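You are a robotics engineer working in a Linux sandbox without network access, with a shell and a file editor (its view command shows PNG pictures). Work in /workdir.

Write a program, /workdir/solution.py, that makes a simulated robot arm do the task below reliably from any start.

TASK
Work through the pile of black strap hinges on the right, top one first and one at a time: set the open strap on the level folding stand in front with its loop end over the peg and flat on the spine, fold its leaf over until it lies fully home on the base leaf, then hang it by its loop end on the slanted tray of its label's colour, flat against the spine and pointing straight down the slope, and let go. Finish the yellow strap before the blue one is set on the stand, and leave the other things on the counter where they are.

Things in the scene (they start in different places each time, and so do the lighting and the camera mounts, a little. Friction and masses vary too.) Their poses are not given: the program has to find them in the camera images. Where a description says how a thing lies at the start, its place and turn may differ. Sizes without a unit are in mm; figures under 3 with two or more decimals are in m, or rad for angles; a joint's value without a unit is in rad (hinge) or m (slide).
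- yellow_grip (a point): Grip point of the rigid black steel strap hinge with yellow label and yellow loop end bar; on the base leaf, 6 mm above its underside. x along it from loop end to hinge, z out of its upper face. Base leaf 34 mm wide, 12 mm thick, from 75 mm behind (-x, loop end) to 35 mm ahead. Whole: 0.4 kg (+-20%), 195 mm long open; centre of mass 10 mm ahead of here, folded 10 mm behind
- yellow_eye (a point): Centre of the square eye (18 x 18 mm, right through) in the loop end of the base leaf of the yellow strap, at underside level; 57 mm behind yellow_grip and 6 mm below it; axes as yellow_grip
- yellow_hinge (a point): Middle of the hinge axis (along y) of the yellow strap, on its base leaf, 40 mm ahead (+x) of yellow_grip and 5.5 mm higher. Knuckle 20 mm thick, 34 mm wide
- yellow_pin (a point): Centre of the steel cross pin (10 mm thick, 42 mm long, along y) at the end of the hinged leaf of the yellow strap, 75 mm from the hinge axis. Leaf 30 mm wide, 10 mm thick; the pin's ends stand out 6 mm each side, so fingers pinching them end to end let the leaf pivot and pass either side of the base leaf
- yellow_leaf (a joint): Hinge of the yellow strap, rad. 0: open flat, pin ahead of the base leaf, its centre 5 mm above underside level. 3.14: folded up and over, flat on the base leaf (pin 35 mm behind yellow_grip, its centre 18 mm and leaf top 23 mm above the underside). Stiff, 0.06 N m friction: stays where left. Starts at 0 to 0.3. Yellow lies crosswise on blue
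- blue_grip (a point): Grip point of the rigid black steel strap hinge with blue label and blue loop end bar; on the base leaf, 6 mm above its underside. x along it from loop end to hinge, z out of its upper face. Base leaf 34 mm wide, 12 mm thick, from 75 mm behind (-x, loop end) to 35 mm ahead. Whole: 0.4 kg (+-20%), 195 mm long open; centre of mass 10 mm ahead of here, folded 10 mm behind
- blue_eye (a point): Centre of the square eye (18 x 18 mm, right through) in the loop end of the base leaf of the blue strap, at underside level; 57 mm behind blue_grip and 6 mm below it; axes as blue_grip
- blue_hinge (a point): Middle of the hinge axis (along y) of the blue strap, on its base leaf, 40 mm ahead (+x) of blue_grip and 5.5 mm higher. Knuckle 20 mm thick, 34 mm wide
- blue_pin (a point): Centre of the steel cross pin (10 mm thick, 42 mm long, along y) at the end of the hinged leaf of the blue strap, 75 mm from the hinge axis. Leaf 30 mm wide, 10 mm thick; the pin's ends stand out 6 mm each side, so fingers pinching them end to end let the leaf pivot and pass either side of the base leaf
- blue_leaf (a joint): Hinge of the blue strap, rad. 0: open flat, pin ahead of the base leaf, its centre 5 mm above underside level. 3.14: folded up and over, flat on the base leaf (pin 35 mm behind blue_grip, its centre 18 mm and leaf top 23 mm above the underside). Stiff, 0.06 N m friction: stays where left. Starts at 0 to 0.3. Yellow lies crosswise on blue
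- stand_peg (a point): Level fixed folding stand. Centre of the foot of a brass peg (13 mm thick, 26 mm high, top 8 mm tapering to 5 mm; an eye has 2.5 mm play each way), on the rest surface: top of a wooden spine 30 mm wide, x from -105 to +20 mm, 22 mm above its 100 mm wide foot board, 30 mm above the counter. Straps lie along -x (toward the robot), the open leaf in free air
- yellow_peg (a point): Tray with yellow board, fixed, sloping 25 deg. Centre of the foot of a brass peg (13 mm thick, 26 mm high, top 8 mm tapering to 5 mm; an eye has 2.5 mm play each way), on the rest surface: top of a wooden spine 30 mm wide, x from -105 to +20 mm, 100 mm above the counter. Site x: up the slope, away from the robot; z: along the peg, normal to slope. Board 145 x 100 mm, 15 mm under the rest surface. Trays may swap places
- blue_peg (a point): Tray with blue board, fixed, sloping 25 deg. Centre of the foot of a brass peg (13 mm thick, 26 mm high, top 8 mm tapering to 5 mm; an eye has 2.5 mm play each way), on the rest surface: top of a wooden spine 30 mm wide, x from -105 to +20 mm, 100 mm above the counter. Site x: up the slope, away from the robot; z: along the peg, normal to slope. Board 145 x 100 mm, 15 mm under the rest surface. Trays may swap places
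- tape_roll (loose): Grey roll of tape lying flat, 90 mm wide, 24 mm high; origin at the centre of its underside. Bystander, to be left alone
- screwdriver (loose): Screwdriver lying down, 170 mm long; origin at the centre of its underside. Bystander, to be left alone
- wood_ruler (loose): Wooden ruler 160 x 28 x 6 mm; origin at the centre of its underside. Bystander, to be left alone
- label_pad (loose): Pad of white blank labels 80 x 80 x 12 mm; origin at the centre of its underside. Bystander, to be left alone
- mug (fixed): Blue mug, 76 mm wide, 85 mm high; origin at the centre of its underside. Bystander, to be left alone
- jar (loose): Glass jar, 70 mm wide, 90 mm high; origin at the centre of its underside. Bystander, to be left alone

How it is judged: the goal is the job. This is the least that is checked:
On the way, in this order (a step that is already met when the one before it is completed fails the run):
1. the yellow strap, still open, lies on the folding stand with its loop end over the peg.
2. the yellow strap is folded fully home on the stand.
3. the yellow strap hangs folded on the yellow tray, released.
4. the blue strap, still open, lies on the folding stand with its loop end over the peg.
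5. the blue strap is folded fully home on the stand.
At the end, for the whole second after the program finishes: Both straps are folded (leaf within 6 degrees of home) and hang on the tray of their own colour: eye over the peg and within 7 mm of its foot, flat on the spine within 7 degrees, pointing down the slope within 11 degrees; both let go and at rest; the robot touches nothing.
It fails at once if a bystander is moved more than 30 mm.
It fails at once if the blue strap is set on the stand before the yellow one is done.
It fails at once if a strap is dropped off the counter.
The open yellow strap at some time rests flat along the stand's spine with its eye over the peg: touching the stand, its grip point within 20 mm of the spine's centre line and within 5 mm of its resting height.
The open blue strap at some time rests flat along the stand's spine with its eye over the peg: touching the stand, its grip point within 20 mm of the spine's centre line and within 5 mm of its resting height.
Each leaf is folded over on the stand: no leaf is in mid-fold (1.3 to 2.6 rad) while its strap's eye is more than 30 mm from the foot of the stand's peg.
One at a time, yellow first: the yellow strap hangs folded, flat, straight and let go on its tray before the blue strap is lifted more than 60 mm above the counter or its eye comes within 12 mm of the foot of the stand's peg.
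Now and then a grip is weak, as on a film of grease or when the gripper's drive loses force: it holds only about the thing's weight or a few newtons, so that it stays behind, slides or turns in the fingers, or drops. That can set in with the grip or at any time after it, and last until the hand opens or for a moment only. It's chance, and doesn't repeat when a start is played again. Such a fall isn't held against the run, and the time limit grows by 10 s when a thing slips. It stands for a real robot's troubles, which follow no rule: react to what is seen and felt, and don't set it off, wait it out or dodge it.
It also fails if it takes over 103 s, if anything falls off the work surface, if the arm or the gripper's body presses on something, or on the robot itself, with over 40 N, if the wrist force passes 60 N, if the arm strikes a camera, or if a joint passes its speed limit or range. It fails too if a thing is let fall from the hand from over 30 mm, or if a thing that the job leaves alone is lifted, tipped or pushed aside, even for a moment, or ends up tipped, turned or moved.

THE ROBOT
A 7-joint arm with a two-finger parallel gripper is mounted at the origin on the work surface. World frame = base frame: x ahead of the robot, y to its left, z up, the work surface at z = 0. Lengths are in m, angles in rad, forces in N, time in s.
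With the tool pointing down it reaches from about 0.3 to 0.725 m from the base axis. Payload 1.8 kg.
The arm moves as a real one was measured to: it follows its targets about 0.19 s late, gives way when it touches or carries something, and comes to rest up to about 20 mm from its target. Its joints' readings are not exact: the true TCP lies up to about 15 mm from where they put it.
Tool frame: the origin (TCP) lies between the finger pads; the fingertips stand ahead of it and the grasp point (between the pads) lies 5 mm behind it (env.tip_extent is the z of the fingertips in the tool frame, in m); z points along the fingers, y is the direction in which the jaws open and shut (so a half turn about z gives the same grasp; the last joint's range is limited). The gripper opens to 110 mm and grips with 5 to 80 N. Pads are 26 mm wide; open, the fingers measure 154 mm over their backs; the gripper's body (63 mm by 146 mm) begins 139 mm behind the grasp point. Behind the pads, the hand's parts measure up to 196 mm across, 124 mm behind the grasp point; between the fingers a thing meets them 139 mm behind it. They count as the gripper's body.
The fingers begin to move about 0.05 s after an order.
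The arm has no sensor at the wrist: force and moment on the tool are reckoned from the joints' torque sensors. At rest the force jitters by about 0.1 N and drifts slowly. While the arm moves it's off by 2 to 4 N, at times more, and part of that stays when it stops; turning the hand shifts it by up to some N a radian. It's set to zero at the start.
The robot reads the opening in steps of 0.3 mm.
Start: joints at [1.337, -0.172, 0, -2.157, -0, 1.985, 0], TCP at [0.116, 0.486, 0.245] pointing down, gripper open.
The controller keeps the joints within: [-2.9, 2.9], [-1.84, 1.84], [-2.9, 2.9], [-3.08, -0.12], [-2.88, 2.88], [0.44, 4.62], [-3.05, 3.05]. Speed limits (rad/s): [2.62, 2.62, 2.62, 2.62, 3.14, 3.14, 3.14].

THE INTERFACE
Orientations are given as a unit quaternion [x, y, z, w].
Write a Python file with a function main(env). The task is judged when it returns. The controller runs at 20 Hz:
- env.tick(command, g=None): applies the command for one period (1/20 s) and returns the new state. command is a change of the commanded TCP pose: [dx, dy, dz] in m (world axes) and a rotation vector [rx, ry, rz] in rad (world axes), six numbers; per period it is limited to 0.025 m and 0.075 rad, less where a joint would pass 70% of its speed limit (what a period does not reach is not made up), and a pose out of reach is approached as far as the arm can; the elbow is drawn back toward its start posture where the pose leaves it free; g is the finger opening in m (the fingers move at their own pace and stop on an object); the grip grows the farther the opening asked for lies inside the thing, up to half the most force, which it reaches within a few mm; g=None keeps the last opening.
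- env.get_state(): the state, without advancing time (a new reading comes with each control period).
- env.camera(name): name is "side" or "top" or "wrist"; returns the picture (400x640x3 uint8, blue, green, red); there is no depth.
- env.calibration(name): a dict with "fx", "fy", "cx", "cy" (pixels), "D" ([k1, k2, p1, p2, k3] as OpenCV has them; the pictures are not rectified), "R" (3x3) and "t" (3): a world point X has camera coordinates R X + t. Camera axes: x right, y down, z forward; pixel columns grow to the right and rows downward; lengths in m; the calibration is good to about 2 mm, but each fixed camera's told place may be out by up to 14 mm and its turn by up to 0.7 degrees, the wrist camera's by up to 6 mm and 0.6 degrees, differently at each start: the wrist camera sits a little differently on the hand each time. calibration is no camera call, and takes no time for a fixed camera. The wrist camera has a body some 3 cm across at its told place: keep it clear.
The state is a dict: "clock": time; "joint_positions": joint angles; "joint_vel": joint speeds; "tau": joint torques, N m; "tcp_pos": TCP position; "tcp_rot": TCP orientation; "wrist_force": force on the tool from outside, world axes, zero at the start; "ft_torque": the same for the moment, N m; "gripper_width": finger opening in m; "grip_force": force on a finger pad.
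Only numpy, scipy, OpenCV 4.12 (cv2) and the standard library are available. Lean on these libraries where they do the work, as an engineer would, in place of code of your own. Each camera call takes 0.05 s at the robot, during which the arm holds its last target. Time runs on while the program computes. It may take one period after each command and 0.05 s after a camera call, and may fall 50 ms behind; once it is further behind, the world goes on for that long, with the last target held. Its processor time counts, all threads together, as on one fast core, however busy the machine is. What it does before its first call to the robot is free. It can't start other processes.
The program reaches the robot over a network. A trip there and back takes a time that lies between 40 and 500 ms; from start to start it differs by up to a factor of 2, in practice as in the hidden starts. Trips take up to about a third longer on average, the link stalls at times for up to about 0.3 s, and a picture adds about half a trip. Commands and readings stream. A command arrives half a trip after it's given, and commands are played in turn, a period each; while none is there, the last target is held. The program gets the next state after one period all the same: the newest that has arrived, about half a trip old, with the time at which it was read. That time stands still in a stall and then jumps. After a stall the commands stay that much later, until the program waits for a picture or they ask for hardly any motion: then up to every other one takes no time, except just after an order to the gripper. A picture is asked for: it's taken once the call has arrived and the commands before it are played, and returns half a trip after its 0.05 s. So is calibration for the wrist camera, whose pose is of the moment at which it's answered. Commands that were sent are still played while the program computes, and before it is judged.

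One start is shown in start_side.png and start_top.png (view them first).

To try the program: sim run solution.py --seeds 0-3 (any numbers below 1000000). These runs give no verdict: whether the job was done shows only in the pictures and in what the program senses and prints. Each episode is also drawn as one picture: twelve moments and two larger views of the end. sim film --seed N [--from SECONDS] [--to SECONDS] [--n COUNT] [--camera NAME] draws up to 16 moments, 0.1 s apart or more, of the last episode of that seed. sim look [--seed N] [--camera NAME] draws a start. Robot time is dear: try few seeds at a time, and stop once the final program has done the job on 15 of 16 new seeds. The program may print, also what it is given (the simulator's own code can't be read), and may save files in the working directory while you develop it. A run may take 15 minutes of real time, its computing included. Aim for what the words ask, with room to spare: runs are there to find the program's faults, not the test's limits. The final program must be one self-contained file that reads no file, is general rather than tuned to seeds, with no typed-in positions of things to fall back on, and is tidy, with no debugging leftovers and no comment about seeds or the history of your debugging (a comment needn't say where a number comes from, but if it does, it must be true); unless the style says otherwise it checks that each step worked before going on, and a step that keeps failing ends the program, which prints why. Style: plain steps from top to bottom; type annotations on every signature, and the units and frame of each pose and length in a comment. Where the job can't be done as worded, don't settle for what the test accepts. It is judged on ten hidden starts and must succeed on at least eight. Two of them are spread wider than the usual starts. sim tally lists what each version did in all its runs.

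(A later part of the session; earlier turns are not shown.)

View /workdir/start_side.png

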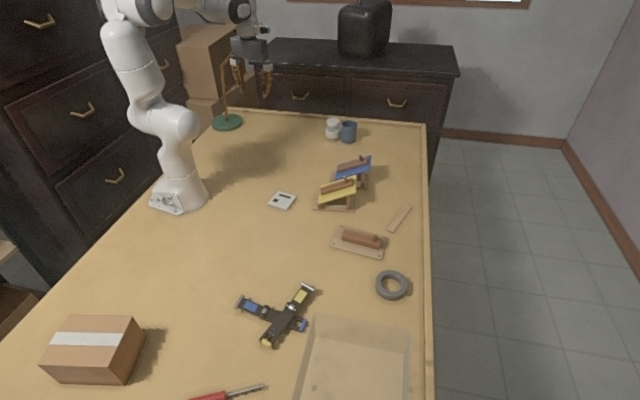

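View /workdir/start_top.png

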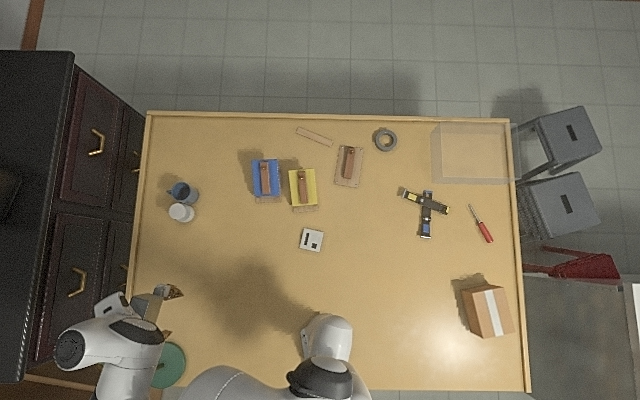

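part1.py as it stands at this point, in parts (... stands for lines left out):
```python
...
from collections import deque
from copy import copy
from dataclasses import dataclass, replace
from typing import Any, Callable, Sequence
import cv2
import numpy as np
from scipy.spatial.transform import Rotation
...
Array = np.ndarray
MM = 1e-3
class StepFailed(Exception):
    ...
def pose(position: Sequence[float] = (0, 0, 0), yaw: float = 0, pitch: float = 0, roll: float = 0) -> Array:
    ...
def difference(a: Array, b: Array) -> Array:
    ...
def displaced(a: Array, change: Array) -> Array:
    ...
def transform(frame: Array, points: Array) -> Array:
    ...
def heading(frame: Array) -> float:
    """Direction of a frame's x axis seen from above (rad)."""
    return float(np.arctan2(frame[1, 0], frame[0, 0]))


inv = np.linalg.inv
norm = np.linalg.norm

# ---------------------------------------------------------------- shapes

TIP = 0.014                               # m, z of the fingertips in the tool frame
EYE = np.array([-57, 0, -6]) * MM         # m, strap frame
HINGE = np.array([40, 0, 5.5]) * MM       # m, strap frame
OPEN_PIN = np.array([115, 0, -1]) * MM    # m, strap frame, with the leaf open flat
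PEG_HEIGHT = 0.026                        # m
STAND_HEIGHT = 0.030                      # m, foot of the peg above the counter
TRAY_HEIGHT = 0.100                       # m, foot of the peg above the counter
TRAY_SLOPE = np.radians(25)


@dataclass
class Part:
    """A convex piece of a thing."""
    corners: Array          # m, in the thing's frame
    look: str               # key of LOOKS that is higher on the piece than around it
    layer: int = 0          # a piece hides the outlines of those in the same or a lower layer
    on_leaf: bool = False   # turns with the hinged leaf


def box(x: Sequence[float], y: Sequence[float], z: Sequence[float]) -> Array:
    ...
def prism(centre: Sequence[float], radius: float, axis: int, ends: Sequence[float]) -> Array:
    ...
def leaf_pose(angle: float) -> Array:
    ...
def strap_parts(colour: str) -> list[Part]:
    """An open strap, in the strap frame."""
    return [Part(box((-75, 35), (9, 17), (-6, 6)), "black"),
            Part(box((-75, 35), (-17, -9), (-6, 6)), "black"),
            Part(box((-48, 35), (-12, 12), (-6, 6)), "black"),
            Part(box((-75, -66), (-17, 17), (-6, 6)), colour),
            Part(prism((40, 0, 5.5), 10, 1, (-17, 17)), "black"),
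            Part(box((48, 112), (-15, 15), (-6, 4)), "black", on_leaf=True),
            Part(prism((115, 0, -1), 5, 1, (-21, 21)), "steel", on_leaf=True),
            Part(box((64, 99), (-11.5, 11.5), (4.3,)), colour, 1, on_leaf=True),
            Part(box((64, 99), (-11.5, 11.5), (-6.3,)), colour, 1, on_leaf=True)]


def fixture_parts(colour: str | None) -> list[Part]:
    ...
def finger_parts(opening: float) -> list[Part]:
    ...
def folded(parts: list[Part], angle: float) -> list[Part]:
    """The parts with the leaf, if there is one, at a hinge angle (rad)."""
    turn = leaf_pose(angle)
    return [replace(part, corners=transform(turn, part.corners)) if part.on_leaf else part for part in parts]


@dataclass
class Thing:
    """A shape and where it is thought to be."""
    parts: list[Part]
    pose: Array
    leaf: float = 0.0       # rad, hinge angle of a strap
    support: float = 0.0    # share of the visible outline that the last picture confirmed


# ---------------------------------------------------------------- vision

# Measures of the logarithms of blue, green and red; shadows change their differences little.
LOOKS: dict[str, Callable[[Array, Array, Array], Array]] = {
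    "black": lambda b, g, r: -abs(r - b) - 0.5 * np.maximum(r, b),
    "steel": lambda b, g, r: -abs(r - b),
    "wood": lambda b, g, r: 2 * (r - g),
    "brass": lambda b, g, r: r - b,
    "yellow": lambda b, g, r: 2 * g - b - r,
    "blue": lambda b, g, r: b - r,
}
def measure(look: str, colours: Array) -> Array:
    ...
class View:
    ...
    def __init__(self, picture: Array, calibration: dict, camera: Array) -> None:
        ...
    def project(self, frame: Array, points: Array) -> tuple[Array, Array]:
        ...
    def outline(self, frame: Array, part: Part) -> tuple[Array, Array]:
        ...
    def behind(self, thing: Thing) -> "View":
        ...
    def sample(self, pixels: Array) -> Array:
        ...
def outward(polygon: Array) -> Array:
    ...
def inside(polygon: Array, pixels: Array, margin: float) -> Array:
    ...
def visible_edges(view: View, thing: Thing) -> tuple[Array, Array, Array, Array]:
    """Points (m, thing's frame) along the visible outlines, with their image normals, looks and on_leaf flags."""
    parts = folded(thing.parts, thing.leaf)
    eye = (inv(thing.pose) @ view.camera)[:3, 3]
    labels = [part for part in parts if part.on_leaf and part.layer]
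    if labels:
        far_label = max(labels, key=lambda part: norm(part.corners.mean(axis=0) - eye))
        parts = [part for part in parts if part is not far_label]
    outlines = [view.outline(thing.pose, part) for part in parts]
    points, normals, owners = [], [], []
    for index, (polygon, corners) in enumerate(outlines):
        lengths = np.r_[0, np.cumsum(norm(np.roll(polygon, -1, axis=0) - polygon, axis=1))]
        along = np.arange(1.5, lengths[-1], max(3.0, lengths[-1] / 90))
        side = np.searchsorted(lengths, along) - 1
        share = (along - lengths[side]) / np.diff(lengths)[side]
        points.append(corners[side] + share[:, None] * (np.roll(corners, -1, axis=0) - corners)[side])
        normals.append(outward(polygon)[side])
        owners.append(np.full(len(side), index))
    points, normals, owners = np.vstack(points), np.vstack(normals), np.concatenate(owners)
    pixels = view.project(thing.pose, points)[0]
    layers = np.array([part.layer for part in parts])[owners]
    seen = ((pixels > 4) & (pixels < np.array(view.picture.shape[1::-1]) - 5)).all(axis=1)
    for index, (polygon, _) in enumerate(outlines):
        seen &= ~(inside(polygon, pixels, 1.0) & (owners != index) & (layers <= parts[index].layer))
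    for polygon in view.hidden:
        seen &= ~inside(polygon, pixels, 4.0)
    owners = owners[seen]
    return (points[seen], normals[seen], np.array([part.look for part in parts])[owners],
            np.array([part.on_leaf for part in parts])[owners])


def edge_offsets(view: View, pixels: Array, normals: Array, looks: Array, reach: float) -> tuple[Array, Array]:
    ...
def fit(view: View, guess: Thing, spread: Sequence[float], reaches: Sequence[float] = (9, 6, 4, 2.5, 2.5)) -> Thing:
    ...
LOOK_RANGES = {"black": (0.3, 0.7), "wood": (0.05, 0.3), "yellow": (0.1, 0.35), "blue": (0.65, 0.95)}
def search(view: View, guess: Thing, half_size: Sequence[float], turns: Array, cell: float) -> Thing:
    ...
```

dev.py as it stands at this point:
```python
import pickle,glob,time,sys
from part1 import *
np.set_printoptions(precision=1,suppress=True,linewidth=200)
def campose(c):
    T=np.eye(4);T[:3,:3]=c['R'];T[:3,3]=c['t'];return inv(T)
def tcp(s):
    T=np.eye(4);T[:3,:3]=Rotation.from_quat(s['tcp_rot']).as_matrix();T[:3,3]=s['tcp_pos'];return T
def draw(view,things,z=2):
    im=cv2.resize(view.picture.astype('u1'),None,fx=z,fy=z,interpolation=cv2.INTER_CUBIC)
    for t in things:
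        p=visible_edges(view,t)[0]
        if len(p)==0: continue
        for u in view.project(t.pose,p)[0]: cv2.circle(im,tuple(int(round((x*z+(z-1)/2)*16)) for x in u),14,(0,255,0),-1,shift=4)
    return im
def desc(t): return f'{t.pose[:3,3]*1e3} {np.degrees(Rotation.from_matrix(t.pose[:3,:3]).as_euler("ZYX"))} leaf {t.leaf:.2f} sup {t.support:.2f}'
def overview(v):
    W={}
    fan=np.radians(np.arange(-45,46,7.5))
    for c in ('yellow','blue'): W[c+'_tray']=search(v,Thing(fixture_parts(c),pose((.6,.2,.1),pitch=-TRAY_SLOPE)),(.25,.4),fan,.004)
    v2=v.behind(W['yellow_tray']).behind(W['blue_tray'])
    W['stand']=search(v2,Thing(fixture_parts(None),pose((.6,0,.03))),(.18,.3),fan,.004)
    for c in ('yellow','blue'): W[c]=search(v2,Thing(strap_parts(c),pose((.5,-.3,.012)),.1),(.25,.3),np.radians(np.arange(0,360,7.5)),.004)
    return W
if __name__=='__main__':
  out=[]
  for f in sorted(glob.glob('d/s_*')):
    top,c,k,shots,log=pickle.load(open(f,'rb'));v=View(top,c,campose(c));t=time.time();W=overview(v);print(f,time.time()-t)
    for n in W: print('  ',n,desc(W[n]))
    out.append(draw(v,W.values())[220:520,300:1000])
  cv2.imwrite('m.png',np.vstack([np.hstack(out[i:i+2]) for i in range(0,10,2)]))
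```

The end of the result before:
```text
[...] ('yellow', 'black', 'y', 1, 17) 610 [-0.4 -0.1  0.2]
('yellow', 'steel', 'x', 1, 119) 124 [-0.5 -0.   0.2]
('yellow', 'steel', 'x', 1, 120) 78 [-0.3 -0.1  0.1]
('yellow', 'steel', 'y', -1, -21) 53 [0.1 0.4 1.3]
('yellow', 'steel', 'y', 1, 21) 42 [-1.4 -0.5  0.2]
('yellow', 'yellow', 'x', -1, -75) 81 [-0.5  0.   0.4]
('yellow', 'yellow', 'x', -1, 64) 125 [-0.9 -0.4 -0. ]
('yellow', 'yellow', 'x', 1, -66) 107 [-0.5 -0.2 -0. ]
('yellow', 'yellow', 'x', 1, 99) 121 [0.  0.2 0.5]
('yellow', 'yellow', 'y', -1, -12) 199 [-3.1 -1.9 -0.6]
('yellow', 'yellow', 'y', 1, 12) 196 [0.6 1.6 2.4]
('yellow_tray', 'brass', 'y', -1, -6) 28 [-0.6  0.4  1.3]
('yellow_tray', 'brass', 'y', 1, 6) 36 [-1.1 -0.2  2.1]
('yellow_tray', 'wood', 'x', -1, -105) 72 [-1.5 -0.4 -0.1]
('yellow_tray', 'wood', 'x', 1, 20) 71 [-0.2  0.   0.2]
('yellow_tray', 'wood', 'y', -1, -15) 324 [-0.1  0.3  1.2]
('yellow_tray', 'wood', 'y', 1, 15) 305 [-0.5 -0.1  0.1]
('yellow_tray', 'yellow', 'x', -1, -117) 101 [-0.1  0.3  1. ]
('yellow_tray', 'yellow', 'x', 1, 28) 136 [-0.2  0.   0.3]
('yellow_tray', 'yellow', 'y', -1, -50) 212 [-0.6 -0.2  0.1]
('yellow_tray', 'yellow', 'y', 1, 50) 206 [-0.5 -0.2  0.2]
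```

```bash
cd /workdir; python3 - <<'E'
s=open('part1.py').read()
s=s.replace("""    on_leaf: bool = False   # turns with the hinged leaf
""","""    on_leaf: bool = False   # turns with the hinged leaf
    label: bool = False     # flat, and brighter than what it is stuck on
""")
s=s.replace("colour, 1, on_leaf=True)","colour, 1, on_leaf=True, label=True)").replace("if part.on_leaf and part.layer]","if part.label]")
s=s.replace("""np.array([part.look for part in parts])[owners],
            np.array""","""np.array(["bright" if part.label else part.look for part in parts])[owners],
            np.array""")
s=s.replace("""    "steel": lambda""","""    "bright": lambda b, g, r: np.maximum(r, b),
    "steel": lambda""")
open('part1.py','w').write(s)
E
cat > part2.py <<'E'


# ---------------------------------------------------------------- robot

PERIOD = 0.05       # s
LAG = 8             # periods from a command to the reading that shows it carried out
# Modified Denavit-Hartenberg parameters: a (m), d (m), alpha (rad).
LINKS = [(0, 0.333, 0), (0, 0, -np.pi / 2), (0, 0.316, np.pi / 2), (0.0825, 0, np.pi / 2),
         (-0.0825, 0.384, -np.pi / 2), (0, 0, np.pi / 2), (0.088, 0.107, np.pi / 2)]
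LINK_POSES = [pose(roll=alpha) @ pose((a, 0, d)) for a, d, alpha in LINKS]
TOOL_LENGTH = 0.2273    # m, flange to TCP
# The arm as springs with dry friction, fitted to its measured motion.
JOINT_STIFFNESS = np.diag([40, 32, 42, 24, 33, 18, 11])                  # N m/rad
FLANGE_STIFFNESS = np.diag([290, 290, 290, 13, 13, 13])                  # N/m and N m/rad
JOINT_FRICTION = np.array([0.85, 1.06, 0.61, 0.81, 0.64, 0.47, 0.45])    # N m
JOINT_SAG = np.array([0.2, 0.58, 0, -0.48, 0.15, 0.22, 0.06])            # N m
ELBOW_RETURN = 0.04     # share of joint 3's angle that the controller draws back each period


def kinematics(joints: Array) -> tuple[Array, Array, Array]:
    """Tool pose, and the Jacobians of the TCP and of the flange in world axes."""
    frame, frames = np.eye(4), []
    for link, c, s in zip(LINK_POSES, np.cos(joints), np.sin(joints)):
        frame = frame @ link @ np.array([[c, -s, 0, 0], [s, c, 0, 0], [0, 0, 1, 0], [0, 0, 0, 1]])
        frames.append(frame)
    axes, origins = np.array(frames)[:, :3, 2], np.array(frames)[:, :3, 3]
    tool = frame @ pose((0, 0, TOOL_LENGTH))
    at_tcp, at_flange = (np.c_[np.cross(axes, f[:3, 3] - origins), axes].T for f in (tool, frame))
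    return tool, at_tcp, at_flange


def camera_pose(calibration: dict) -> Array:
    """Pose of a camera from its calibration."""
    return inv(np.vstack([np.c_[calibration["R"], calibration["t"]], (0, 0, 0, 1)]))


class Slipped(Exception):
    """The strap is no longer where the hand had it."""


class Robot:
    """Moves the tool accurately in spite of the arm's friction and sag, and takes pictures."""

    def __init__(self, env: Any) -> None:
        self.env = env
        self.wrist_calibration = env.calibration("wrist")
        self.state = env.get_state()
        self.mount = inv(self.tool) @ camera_pose(self.wrist_calibration)   # wrist camera in the tool frame
        self.target = self.tool                 # where the tool should be
        self.commanded = self.tool              # what the controller has been told
        self.history = deque([self.target] * LAG, LAG)
        self.joints = np.array(self.state["joint_positions"])   # rad, the joints that go with the target
        self.sliding = np.zeros(7)              # -1 to 1, the way each joint last moved
        self.trim = np.zeros(6)                 # m and rad, integral of the pose error
        self.opening = self.state["gripper_width"]   # m, as ordered
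        self.load = 0.0                         # N, weight in the hand
        self.touching = False                   # in contact a pose error is not to be made up

    @property
    def tool(self) -> Array:
        """The measured tool pose."""
        result = pose(self.state["tcp_pos"])
        result[:3, :3] = Rotation.from_quat(self.state["tcp_rot"]).as_matrix()
        return result

    @property
    def speed(self) -> float:
        """The measured speed of the TCP (m/s), a turn counting as the motion 0.1 m from it."""
        twist = kinematics(self.state["joint_positions"])[1] @ self.state["joint_vel"]
        return float(norm(twist * (1, 1, 1, 0.1, 0.1, 0.1)))

    def step(self, target: Array) -> None:
        """Follow a tool pose for one period."""
        if not self.touching:
            pace = norm(difference(target, self.history[0])[:3]) / (LAG * PERIOD)
            error = np.clip(difference(self.history[0], self.tool), *np.outer((-1, 1), [0.006] * 3 + [0.03] * 3))
            self.trim += 0.08 * error / (1 + (max(pace, self.speed) / 0.03) ** 2)
        self.target = target
        self.history.append(target)
        aim = displaced(target, self.trim)

        reached, at_tcp, at_flange = kinematics(self.joints)
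        inverse = np.linalg.pinv(at_tcp)
        elbow = (np.eye(7) - inverse @ at_tcp)[:, 2] * ELBOW_RETURN * self.joints[2]
        motion = inverse @ difference(aim, reached) - elbow
        self.joints += motion
        self.sliding = np.clip(self.sliding + motion / 0.0005, -1, 1)
        torque = JOINT_FRICTION * self.sliding - JOINT_SAG + at_tcp[2] * self.load
        stretch = at_tcp @ np.linalg.solve(JOINT_STIFFNESS + at_flange.T @ FLANGE_STIFFNESS @ at_flange, torque)

        change = difference(displaced(aim, stretch), self.commanded)
        change /= max(1, norm(change[:3]) / 0.024, norm(change[3:]) / 0.072, abs(inverse @ change).max() / 0.085)
        self.commanded = displaced(self.commanded, change)
        self.state = self.env.tick(change, self.opening)
        if self.load and self.state["gripper_width"] < 0.026:
            raise Slipped("the fingers have closed on nothing")

    def move(self, *waypoints: Array, speed: float = 0.3) -> None:
        """Move through tool poses at a mean speed (m/s); each leg starts while the one before slows down."""
        start, legs, begin = self.target, [], 0.0
        for before, after in zip((start, *waypoints), waypoints):
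            change = difference(after, before)
            length = norm(change[:3])
            duration = max(length / speed, np.sqrt(5 * length), norm(change[3:]) / 0.85, 0.2)
            if legs:
                begin += legs[-1][2] - 0.4 * min(duration, legs[-1][2])
            legs.append((change, begin, duration))
        for now in np.arange(PERIOD, begin + legs[-1][2] + PERIOD, PERIOD):
            target = start
            for change, begin, duration in legs:
                target = displaced(target, change * ease((now - begin) / duration))
            self.step(target)

    def wait(self, seconds: float) -> None:
        """Hold the target."""
        for _ in range(round(seconds / PERIOD)):
            self.step(self.target)

    def settle(self, tolerance: float = 1.0) -> bool:
        """Wait for the tool to rest within a tolerance (m) of its target; tell whether it did."""
        self.wait(0.3)
        for _ in range(30):
            if self.speed < 0.012 and norm(difference(self.target, self.tool)[:3]) < tolerance:
                return True
            self.step(self.target)
        return False

    def set_opening(self, opening: float) -> float:
        """Order a finger opening (m), wait for the fingers to stop and return where they did."""
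        self.opening = opening
        self.wait(0.25)
        readings = deque(maxlen=3)
        for _ in range(40):
            self.step(self.target)
            width = self.state["gripper_width"]
            readings.append(width)
            gripping = self.state["grip_force"] > 2 and width > opening and np.ptp(readings) < 0.0005
            if abs(width - opening) < 0.001 or (gripping and len(readings) == 3):
                break
        return self.state["gripper_width"]

    def wrist_view(self) -> View:
        """A wrist picture of the scene behind the fingers."""
        picture = self.env.camera("wrist")
        self.state = self.env.get_state()
        view = View(picture, self.wrist_calibration, self.tool @ self.mount)
        return view.behind(Thing(finger_parts(self.state["gripper_width"]), self.tool))

    def calibrate_mount(self) -> None:
        """Correct the wrist camera's place on the hand by where it sees the fingers."""
        view = View(self.env.camera("wrist"), self.wrist_calibration, self.mount)
        fingers = Thing(finger_parts(self.state["gripper_width"]), np.eye(4))
        fingers = fit(view, fingers, [0.004] * 3 + [0.006] * 3 + [FIXED], (14, 10, 6, 4, 2.5, 2.5))
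        if fingers.support < 0.3:
            raise StepFailed("the wrist camera does not show the fingers")
        self.mount = inv(fingers.pose) @ self.mount

    def top_view(self) -> View:
        """A picture from the fixed camera above the counter."""
        calibration = self.env.calibration("top")
        return View(self.env.camera("top"), calibration, camera_pose(calibration))


def ease(share: float) -> float:
    """Smooth progress from 0 to 1."""
    return (1 - np.cos(np.pi * np.clip(share, 0, 1))) / 2
E
cat > part3.py <<'E'


# ---------------------------------------------------------------- the job

FIXED = 1e-6
STRAP_WEIGHT = 4.0      # N
STRAP_WIDTH = 0.034     # m
PIN_LENGTH = 0.042      # m
HOME = np.pi            # rad, hinge angle of a folded leaf
CLEAR_HEIGHT = 0.18     # m, TCP height at which a held strap passes over the trays
FACING_DOWN = pose(yaw=np.pi, roll=np.pi)   # tool in the strap frame, camera over the loop end
SEATED = pose(yaw=np.pi) @ pose(-EYE)       # strap in the fixture frame, eye at the foot of the peg


def raised(tool: Array, height: float) -> Array:
    """A pose lifted straight up to at least a height (m)."""
    return pose((0, 0, max(height - tool[2, 3], 0))) @ tool


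def backed_off(tool: Array, distance: float) -> Array:
    """A tool pose drawn back along the fingers (m)."""
    return tool @ pose((0, 0, -distance))


def find_things(view: View) -> tuple[Thing, dict[str, Thing], dict[str, Thing]]:
    """Rough poses of the stand, the trays and the straps from the top picture."""
    ahead = np.radians(np.arange(-45, 46, 7.5))
    trays, straps = {}, {}
    for colour in ("yellow", "blue"):
        tray = Thing(fixture_parts(colour), pose((0.6, 0.2, TRAY_HEIGHT), pitch=-TRAY_SLOPE))
        trays[colour] = search(view, tray, (0.25, 0.4), ahead, 0.004)
    view = view.behind(trays["yellow"]).behind(trays["blue"])
    stand = search(view, Thing(fixture_parts(None), pose((0.6, 0, STAND_HEIGHT))), (0.2, 0.3), ahead, 0.004)
    for colour, height in (("yellow", 0.018), ("blue", 0.006)):
        strap = Thing(strap_parts(colour), pose((0.5, -0.3, height)), 0.15)
        straps[colour] = search(view, strap, (0.25, 0.3), np.radians(np.arange(0, 360, 7.5)), 0.004)
    return stand, trays, straps


def survey(robot: Robot, fixture: Thing, name: str) -> Thing:
    """Look at the stand or a tray from above."""
    x, y = transform(fixture.pose, np.array([-0.06, 0, 0]))[:2]
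    robot.move(pose((x, y, 0.2), roll=np.pi))
    robot.settle()
    view = robot.wrist_view()
    fixture = search(view, fixture, (0.05, 0.05), np.radians([-8, -4, 0, 4, 8]), 0.002)
    fixture = fit(view, fixture, (0.01, 0.01, 0.008, 0.012, 0.012, 0.1, FIXED))
    if fixture.support < 0.35:
        raise StepFailed(f"the {name} is not where the top camera showed it")
    return fixture


def grasp_pose(strap: Thing) -> Array:
    """Tool pose that holds the base leaf at the strap's centre of mass."""
    along, tips = (-0.008, -0.010) if strap.leaf > 2 else (0.010, -0.005)   # m, strap frame
    return strap.pose @ pose((along, 0, tips + TIP)) @ FACING_DOWN


def look_at_strap(robot: Robot, strap: Thing, slide: float) -> Thing:
    view = robot.wrist_view()
    if slide:
        strap = search(view, strap, (slide, slide), np.radians([-10, -5, 0, 5, 10]), 0.002)
    return fit(view, strap, (0.01, 0.01, 0.006, 0.015, 0.02, 0.1, 0.15))


def pick_up(robot: Robot, strap: Thing) -> Array:
    robot.opening = 0.054
    grasp = grasp_pose(strap)
    if robot.target[2, 3] > grasp[2, 3] + 0.03:
        robot.move(backed_off(grasp, 0.025))
        robot.settle(0.004)
    robot.touching = True
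    robot.move(grasp, speed=0.06)
    robot.settle()
    width = robot.set_opening(0.02)
    if abs(width - STRAP_WIDTH) > 0.004:
        raise Slipped("missed")
    in_hand = inv(robot.tool) @ strap.pose
    in_hand = pose((in_hand[0, 3], 0, in_hand[2, 3])) @ inv(FACING_DOWN)
    robot.load, robot.touching = STRAP_WEIGHT, False
    return in_hand


def put_on_peg(robot: Robot, strap: Thing, in_hand: Array, fixture: Thing, height: float) -> tuple[Thing, Thing]:
    def tool_at(back: float, up: float) -> Array:
        return fixture.pose @ pose((-back, 0, up)) @ SEATED @ inv(in_hand)

    hover = tool_at(0.03, 0.042)
    robot.move(raised(robot.target, height), raised(hover, height), hover)
    robot.settle()
    view = robot.wrist_view()
    strap = fit(view, replace(strap, pose=robot.tool @ in_hand), (0.006, 0.001, 0.003, 0.015, 0.08, 0.015, 0.05))
    in_hand = inv(robot.tool) @ strap.pose
    fixture = fit(view.behind(strap), fixture, (0.005, 0.005, 0.003, 0.008, 0.008, 0.015, FIXED))
    robot.move(tool_at(0, 0.033))
    robot.settle(0.002)
    robot.touching = True
    robot.move(tool_at(0, 0), speed=0.04)
    robot.load = 0
    robot.settle()
    print("seat", (inv(fixture.pose) @ robot.tool @ in_hand @ pose(EYE))[:3, 3] * 1e3)
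    strap = replace(strap, pose=robot.tool @ in_hand)
    robot.set_opening(0.062)
    robot.touching = False
    return replace(strap, pose=fixture.pose @ SEATED), fixture


def fold(robot: Robot, strap: Thing) -> Thing:
    def tool_at(angle: float) -> Array:
        pin = transform(leaf_pose(angle), OPEN_PIN)
        return strap.pose @ pose(pin + (0, 0, TIP - 0.010)) @ FACING_DOWN

    robot.move(tool_at(strap.leaf))
    robot.settle(0.003)
    robot.touching = True
    w = robot.set_opening(PIN_LENGTH - 0.0015)
    print("pin", w, robot.state["grip_force"])
    for share in np.linspace(0, 1, 60):
        robot.step(tool_at(strap.leaf + (HOME + 0.08 - strap.leaf) * ease(share)))
    robot.settle()
    print("end", (inv(tool_at(HOME)) @ robot.tool)[:3, 3] * 1e3, robot.state["grip_force"], robot.state["gripper_width"])
    robot.set_opening(0.056)
    robot.move(tool_at(HOME))
    robot.touching = False
    return replace(strap, leaf=HOME)


def main(env: Any) -> None:
    robot = Robot(env)
    stand, trays, straps = find_things(robot.top_view())
    robot.move(pose((0.35, 0.38, 0.24), yaw=0.6, roll=np.pi))
    for colour in sorted(trays, key=lambda c: -trays[c].pose[1, 3]):
        trays[colour] = survey(robot, trays[colour], f"{colour} tray")
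    robot.calibrate_mount()
    stand = survey(robot, stand, "stand")
    for colour in ("yellow", "blue"):
        strap = straps[colour]
        robot.opening = 0.09
        hover = backed_off(grasp_pose(strap), 0.075)
        robot.move(raised(robot.target, CLEAR_HEIGHT), raised(hover, CLEAR_HEIGHT), hover)
        robot.settle()
        strap = look_at_strap(robot, strap, 0.05)
        strap, stand = put_on_peg(robot, strap, pick_up(robot, strap), stand, 0.09)
        strap = look_at_strap(robot, strap, 0)
        strap = fold(robot, strap)
        strap = look_at_strap(robot, strap, 0)
        strap, trays[colour] = put_on_peg(robot, strap, pick_up(robot, strap), trays[colour], CLEAR_HEIGHT)
        robot.move(backed_off(robot.target, 0.06))
        robot.settle()
        strap = look_at_strap(robot, strap, 0)
        print("final", (inv(trays[colour].pose) @ strap.pose @ pose(EYE))[:3, 3] * 1e3)
E
cat > dbg.py <<'E'

import pickle as _pk, traceback as _tb
np.set_printoptions(precision=1,suppress=True,linewidth=200)
_fits=[];_log=[];_R=[];_fit=fit;_search=search;_main=main;_step=Robot.step;_init=Robot.__init__;_pics={};_id=[]
def _desc(t): return f'{t.pose[:3,3]*1e3} {np.degrees(Rotation.from_matrix(t.pose[:3,:3]).as_euler("ZYX"))} leaf {t.leaf:.2f} sup {t.support:.2f}'
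def _name(t): return {9:'strap',3:'tray',6:'stand',4:'fing'}.get(len(t.parts),'?')
def _rec(kind,view,g,r,a):
    _pics.setdefault(id(view.picture),(len(_pics),view.picture))
    _fits.append(dict(kind=kind,t=_R[0].state['clock'],pic=_pics[id(view.picture)][0],cam=view.camera,K=view.matrix,D=view.distortion,hidden=view.hidden,name=_name(g),colour=g.parts[3].look if len(g.parts)==9 else g.parts[-1].look,guess=(g.pose,g.leaf),res=(r.pose,r.leaf,r.support),args=a,tool=_R[0].tool,desc=_desc(r)))
def fit(view,g,*a):
    r=_fit(view,g,*a);_rec('fit',view,g,r,a);return r
def search(view,g,*a):
    r=_search(view,g,*a);_rec('search',view,g,r,a)
    if not _id: _id.append('%.4f'%view.camera[2,3])
    return r
def _s(self,T):
    try: _step(self,T)
    finally: _log.append(dict(self.state,target=T,cmd=self.commanded,opening=self.opening,load=self.load,trim=self.trim.copy(),touch=self.touching))
def _i(self,env): _init(self,env);_R.append(self)
Robot.step=_s;Robot.__init__=_i
_p=print
def print(*a): _p('%.1f'%_R[0].state['clock'],*a)
def main(env):
    try: _main(env)
    finally:
        _p('ID',_id[0])
        _pk.dump((_fits,[p.astype('u1') for i,p in _pics.values()],_log),open(f'd/r_{_id[0]}.pk','wb'))
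E
cat > go.sh <<'E'
cat part1.py part2.py part3.py > solution.py; cat solution.py dbg.py > trial.py
sim run trial.py --seeds $1 > last.txt; grep -v -e printed: last.txt
python3 - <<'P'
import re,os
for s,i in re.findall(r'seed (\d+): (?:(?!\nseed).)*?ID (\S+)',open('last.txt').read(),re.S): os.replace(f'd/r_{i}.pk',f'd/run_{s}.pk')
P
E
cat > show.py <<'E'
from dev import *
def load(seed):
    fits,pics,log=pickle.load(open(f'd/run_{seed}.pk','rb'))
    for f in fits:
        K=f['K'];v=View(pics[f['pic']],dict(fx=K[0,0],fy=K[1,1],cx=K[0,2],cy=K[1,2],D=f['D']),f['cam']);v.hidden=f['hidden'];f['view']=v
        f['parts']={'strap':lambda:strap_parts(f['colour']),'tray':lambda:fixture_parts(f['colour']),'stand':lambda:fixture_parts(None),'fing':lambda:finger_parts(.1105)}[f['name']]()
    return fits,pics,log
if __name__=='__main__':
    fits,pics,log=load(sys.argv[1]);ims={};t0,t1=(map(float,sys.argv[2:4]) if len(sys.argv)>2 else (0,999))
    for f in fits:
        if not t0<=f['t']<=t1: continue
        print('%.1f'%f['t'],f['pic'],f['kind'],f['name'],f['desc'],'moved',(inv(f['guess'][0])@f['res'][0])[:3,3]*1e3)
        if f['kind']=='fit' or f['K'][0,0]<330:
            im=draw(f['view'],[Thing(f['parts'],*f['res'])]);g=(im==(0,255,0)).all(2)
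            ims.setdefault(f['pic'],im)[g]=(0,255,0)
    L=[]
    for k,im in ims.items():
        im=cv2.resize(im[:,300:1060],None,fx=.62,fy=.62,interpolation=cv2.INTER_AREA);cv2.putText(im,str(k),(5,25),0,.8,(255,255,255),2);L.append(im)
    L+=[0*L[0]]*(-len(L)%4);cv2.imwrite('m.png',np.vstack([np.hstack(L[i:i+4]) for i in range(0,len(L),4)]))
E
bash go.sh 0; python3 show.py 0
```

View /workdir/m.png

```text
seed 0: ran (69.17 s, 0.15 s of it while the program computed)
  peaks (forces smoothed over 0.04 s; joint_speed as a share of its limit): {'wrist_N': 12.88, 'joint_speed': 0.43}
    20.4 seat [-2.7 -0.9 -2.1]
    23.9 pin 0.041496000000000005 0.6989564280956984
    27.3 end [ 5.9 -0.6  5.8] 2.4691209197044373 0.040677000000000005
    36.3 seat [-1.8 -0.   4.3]
    38.6 final [-1.9 -0.3  1.4]
    50.5 seat [-3.   0.9 -2.1]
    53.8 pin 0.041496000000000005 1.0203050449490547
    57.1 end [ 4.9 -0.2  3.7] 2.4725190550088882 0.040677000000000005
    65.4 seat [-0.5 -0.9 17. ]
    67.7 final [ 7.9  8.8 10.4]
    ID 1.2776
seed 0 drawn, picture: /workdir/pics/film_31_0.png
1 run
0.1 0 search tray [512. 420. 100.] [  0. -25.   0.] leaf 0.00 sup 0.55 moved [-79.8 220.   37.2]
0.1 0 search tray [691.7 179.7 100. ] [ -7.5 -25.    0. ] leaf 0.00 sup 0.48 moved [ 83.1 -20.3 -38.8]
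0.1 0 search stand [571.6 -61.5  30. ] [-7.5  0.   0. ] leaf 0.00 sup 0.64 moved [-28.4 -61.5   0. ]
0.1 0 search strap [ 523. -239.   18.] [90.  0.  0.] leaf 0.15 sup 0.32 moved [23. 61.  0.]
0.1 0 search strap [ 525.3 -232.9    6. ] [165.   0.   0.] leaf 0.15 sup 0.40 moved [25.3 67.1  0. ]
3.4 1 search tray [506. 412. 100.] [  0. -25.   0.] leaf 0.00 sup 0.80 moved [-5.4 -8.   2.5]
3.4 1 fit tray [507.9 411.7 101.9] [ -0.3 -25.1   0.2] leaf 0.00 sup 0.90 moved [ 2.6 -0.3  0.9]
5.7 2 search tray [687.7 169.7 100. ] [ -7.5 -25.    0. ] leaf 0.00 sup 0.77 moved [ -2.4 -10.4   1.1]
5.7 2 fit tray [689.1 170.4 100.3] [ -5.6 -25.3  -0.3] leaf 0.00 sup 0.90 moved [ 1.3  0.8 -0.3]
5.7 3 fit fing [-2.2  1.3 -1.4] [-0.3 -0.2  0.2] leaf 0.00 sup 0.67 moved [-2.2  1.3 -1.4]
8.1 4 search stand [567.1 -78.5  30. ] [-11.5   0.    0. ] leaf 0.00 sup 0.76 moved [ -2.2 -17.4   0. ]
8.1 4 fit stand [568.1 -76.6  33.5] [-11.2  -0.   -0.2] leaf 0.00 sup 0.78 moved [0.5 2.  3.5]
11.3 5 search strap [ 525.3 -250.9   18. ] [85.  0.  0.] leaf 0.15 sup 0.60 moved [-11.9  -2.3   0. ]
11.3 5 fit strap [ 524.3 -251.4   19.9] [84.4  0.3 -0.2] leaf 0.14 sup 0.78 moved [-0.6  0.9  1.9]
17.7 6 fit strap [481.2 -59.3  84.1] [169.1   1.4  -0. ] leaf 0.14 sup 0.97 moved [1.7 0.  0.7]
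17.7 6 fit stand [567.2 -72.4  33.7] [-11.1  -0.1  -0.3] leaf 0.00 sup 0.56 moved [-1.6  3.9  0.2]
21.3 7 fit strap [508.3 -61.6  37.4] [168.8   0.5   0.2] leaf 0.13 sup 0.89 moved [ 2.9  0.8 -2.2]
28.7 8 fit strap [512.9 -62.7  43.5] [169.9   0.4   0.3] leaf 3.09 sup 0.85 moved [-4.8  0.2  6.1]
33.5 9 fit strap [410.9 409.5 102.7] [-179.8   26.6   -0.1] leaf 3.10 sup 0.91 moved [ 0.7  0.  -4.2]
33.5 9 fit tray [507.6 420.5 101.1] [  0.  -25.1   0.2] leaf 0.00 sup 0.73 moved [-0.7  8.9 -0.6]
38.6 10 fit strap [451.2 419.9  82.6] [-179.7   25.3   -0.2] leaf 3.07 sup 0.87 moved [2.  0.5 1.3]
42.2 11 search strap [ 515.5 -237.3    6. ] [170.   0.   0.] leaf 0.15 sup 0.77 moved [8.3 6.8 0. ]
42.2 11 fit strap [ 518.5 -239.3    9.1] [168.1   0.1   0.2] leaf 0.30 sup 0.91 moved [-3.3  1.4  3.1]
47.2 12 fit strap [483.9 -52.3  81.3] [169.    4.5   0.2] leaf 0.25 sup 0.93 moved [ 0.6 -0.2 -4.3]
47.2 12 fit stand [567.  -73.2  33.4] [-11.3  -0.1  -0.4] leaf 0.00 sup 0.58 moved [-0.1 -0.8 -0.3]
51.4 13 fit strap [507.6 -60.8  35.9] [168.8   0.5   0.4] leaf 0.26 sup 0.91 moved [ 3.6 -0.5 -3.5]
58.0 14 fit strap [510.2 -61.7  39.5] [169.9  -0.1   0.3] leaf 3.08 sup 0.81 moved [-2.8  0.4  3.5]
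62.3 15 fit strap [593.  179.3 103.8] [174.9  25.9   0.3] leaf 3.08 sup 0.85 moved [ 0.3  0.1 -1.8]
62.3 15 fit tray [692.8 171.4 101.6] [ -5.5 -25.2  -0.3] leaf 0.00 sup 0.25 moved [ 3.8  1.4 -0.4]
67.7 16 fit strap [642.4 184.8  95.8] [174.9  24.8   0.6] leaf 2.91 sup 0.33 moved [-8.  -8.4 10.8]
```

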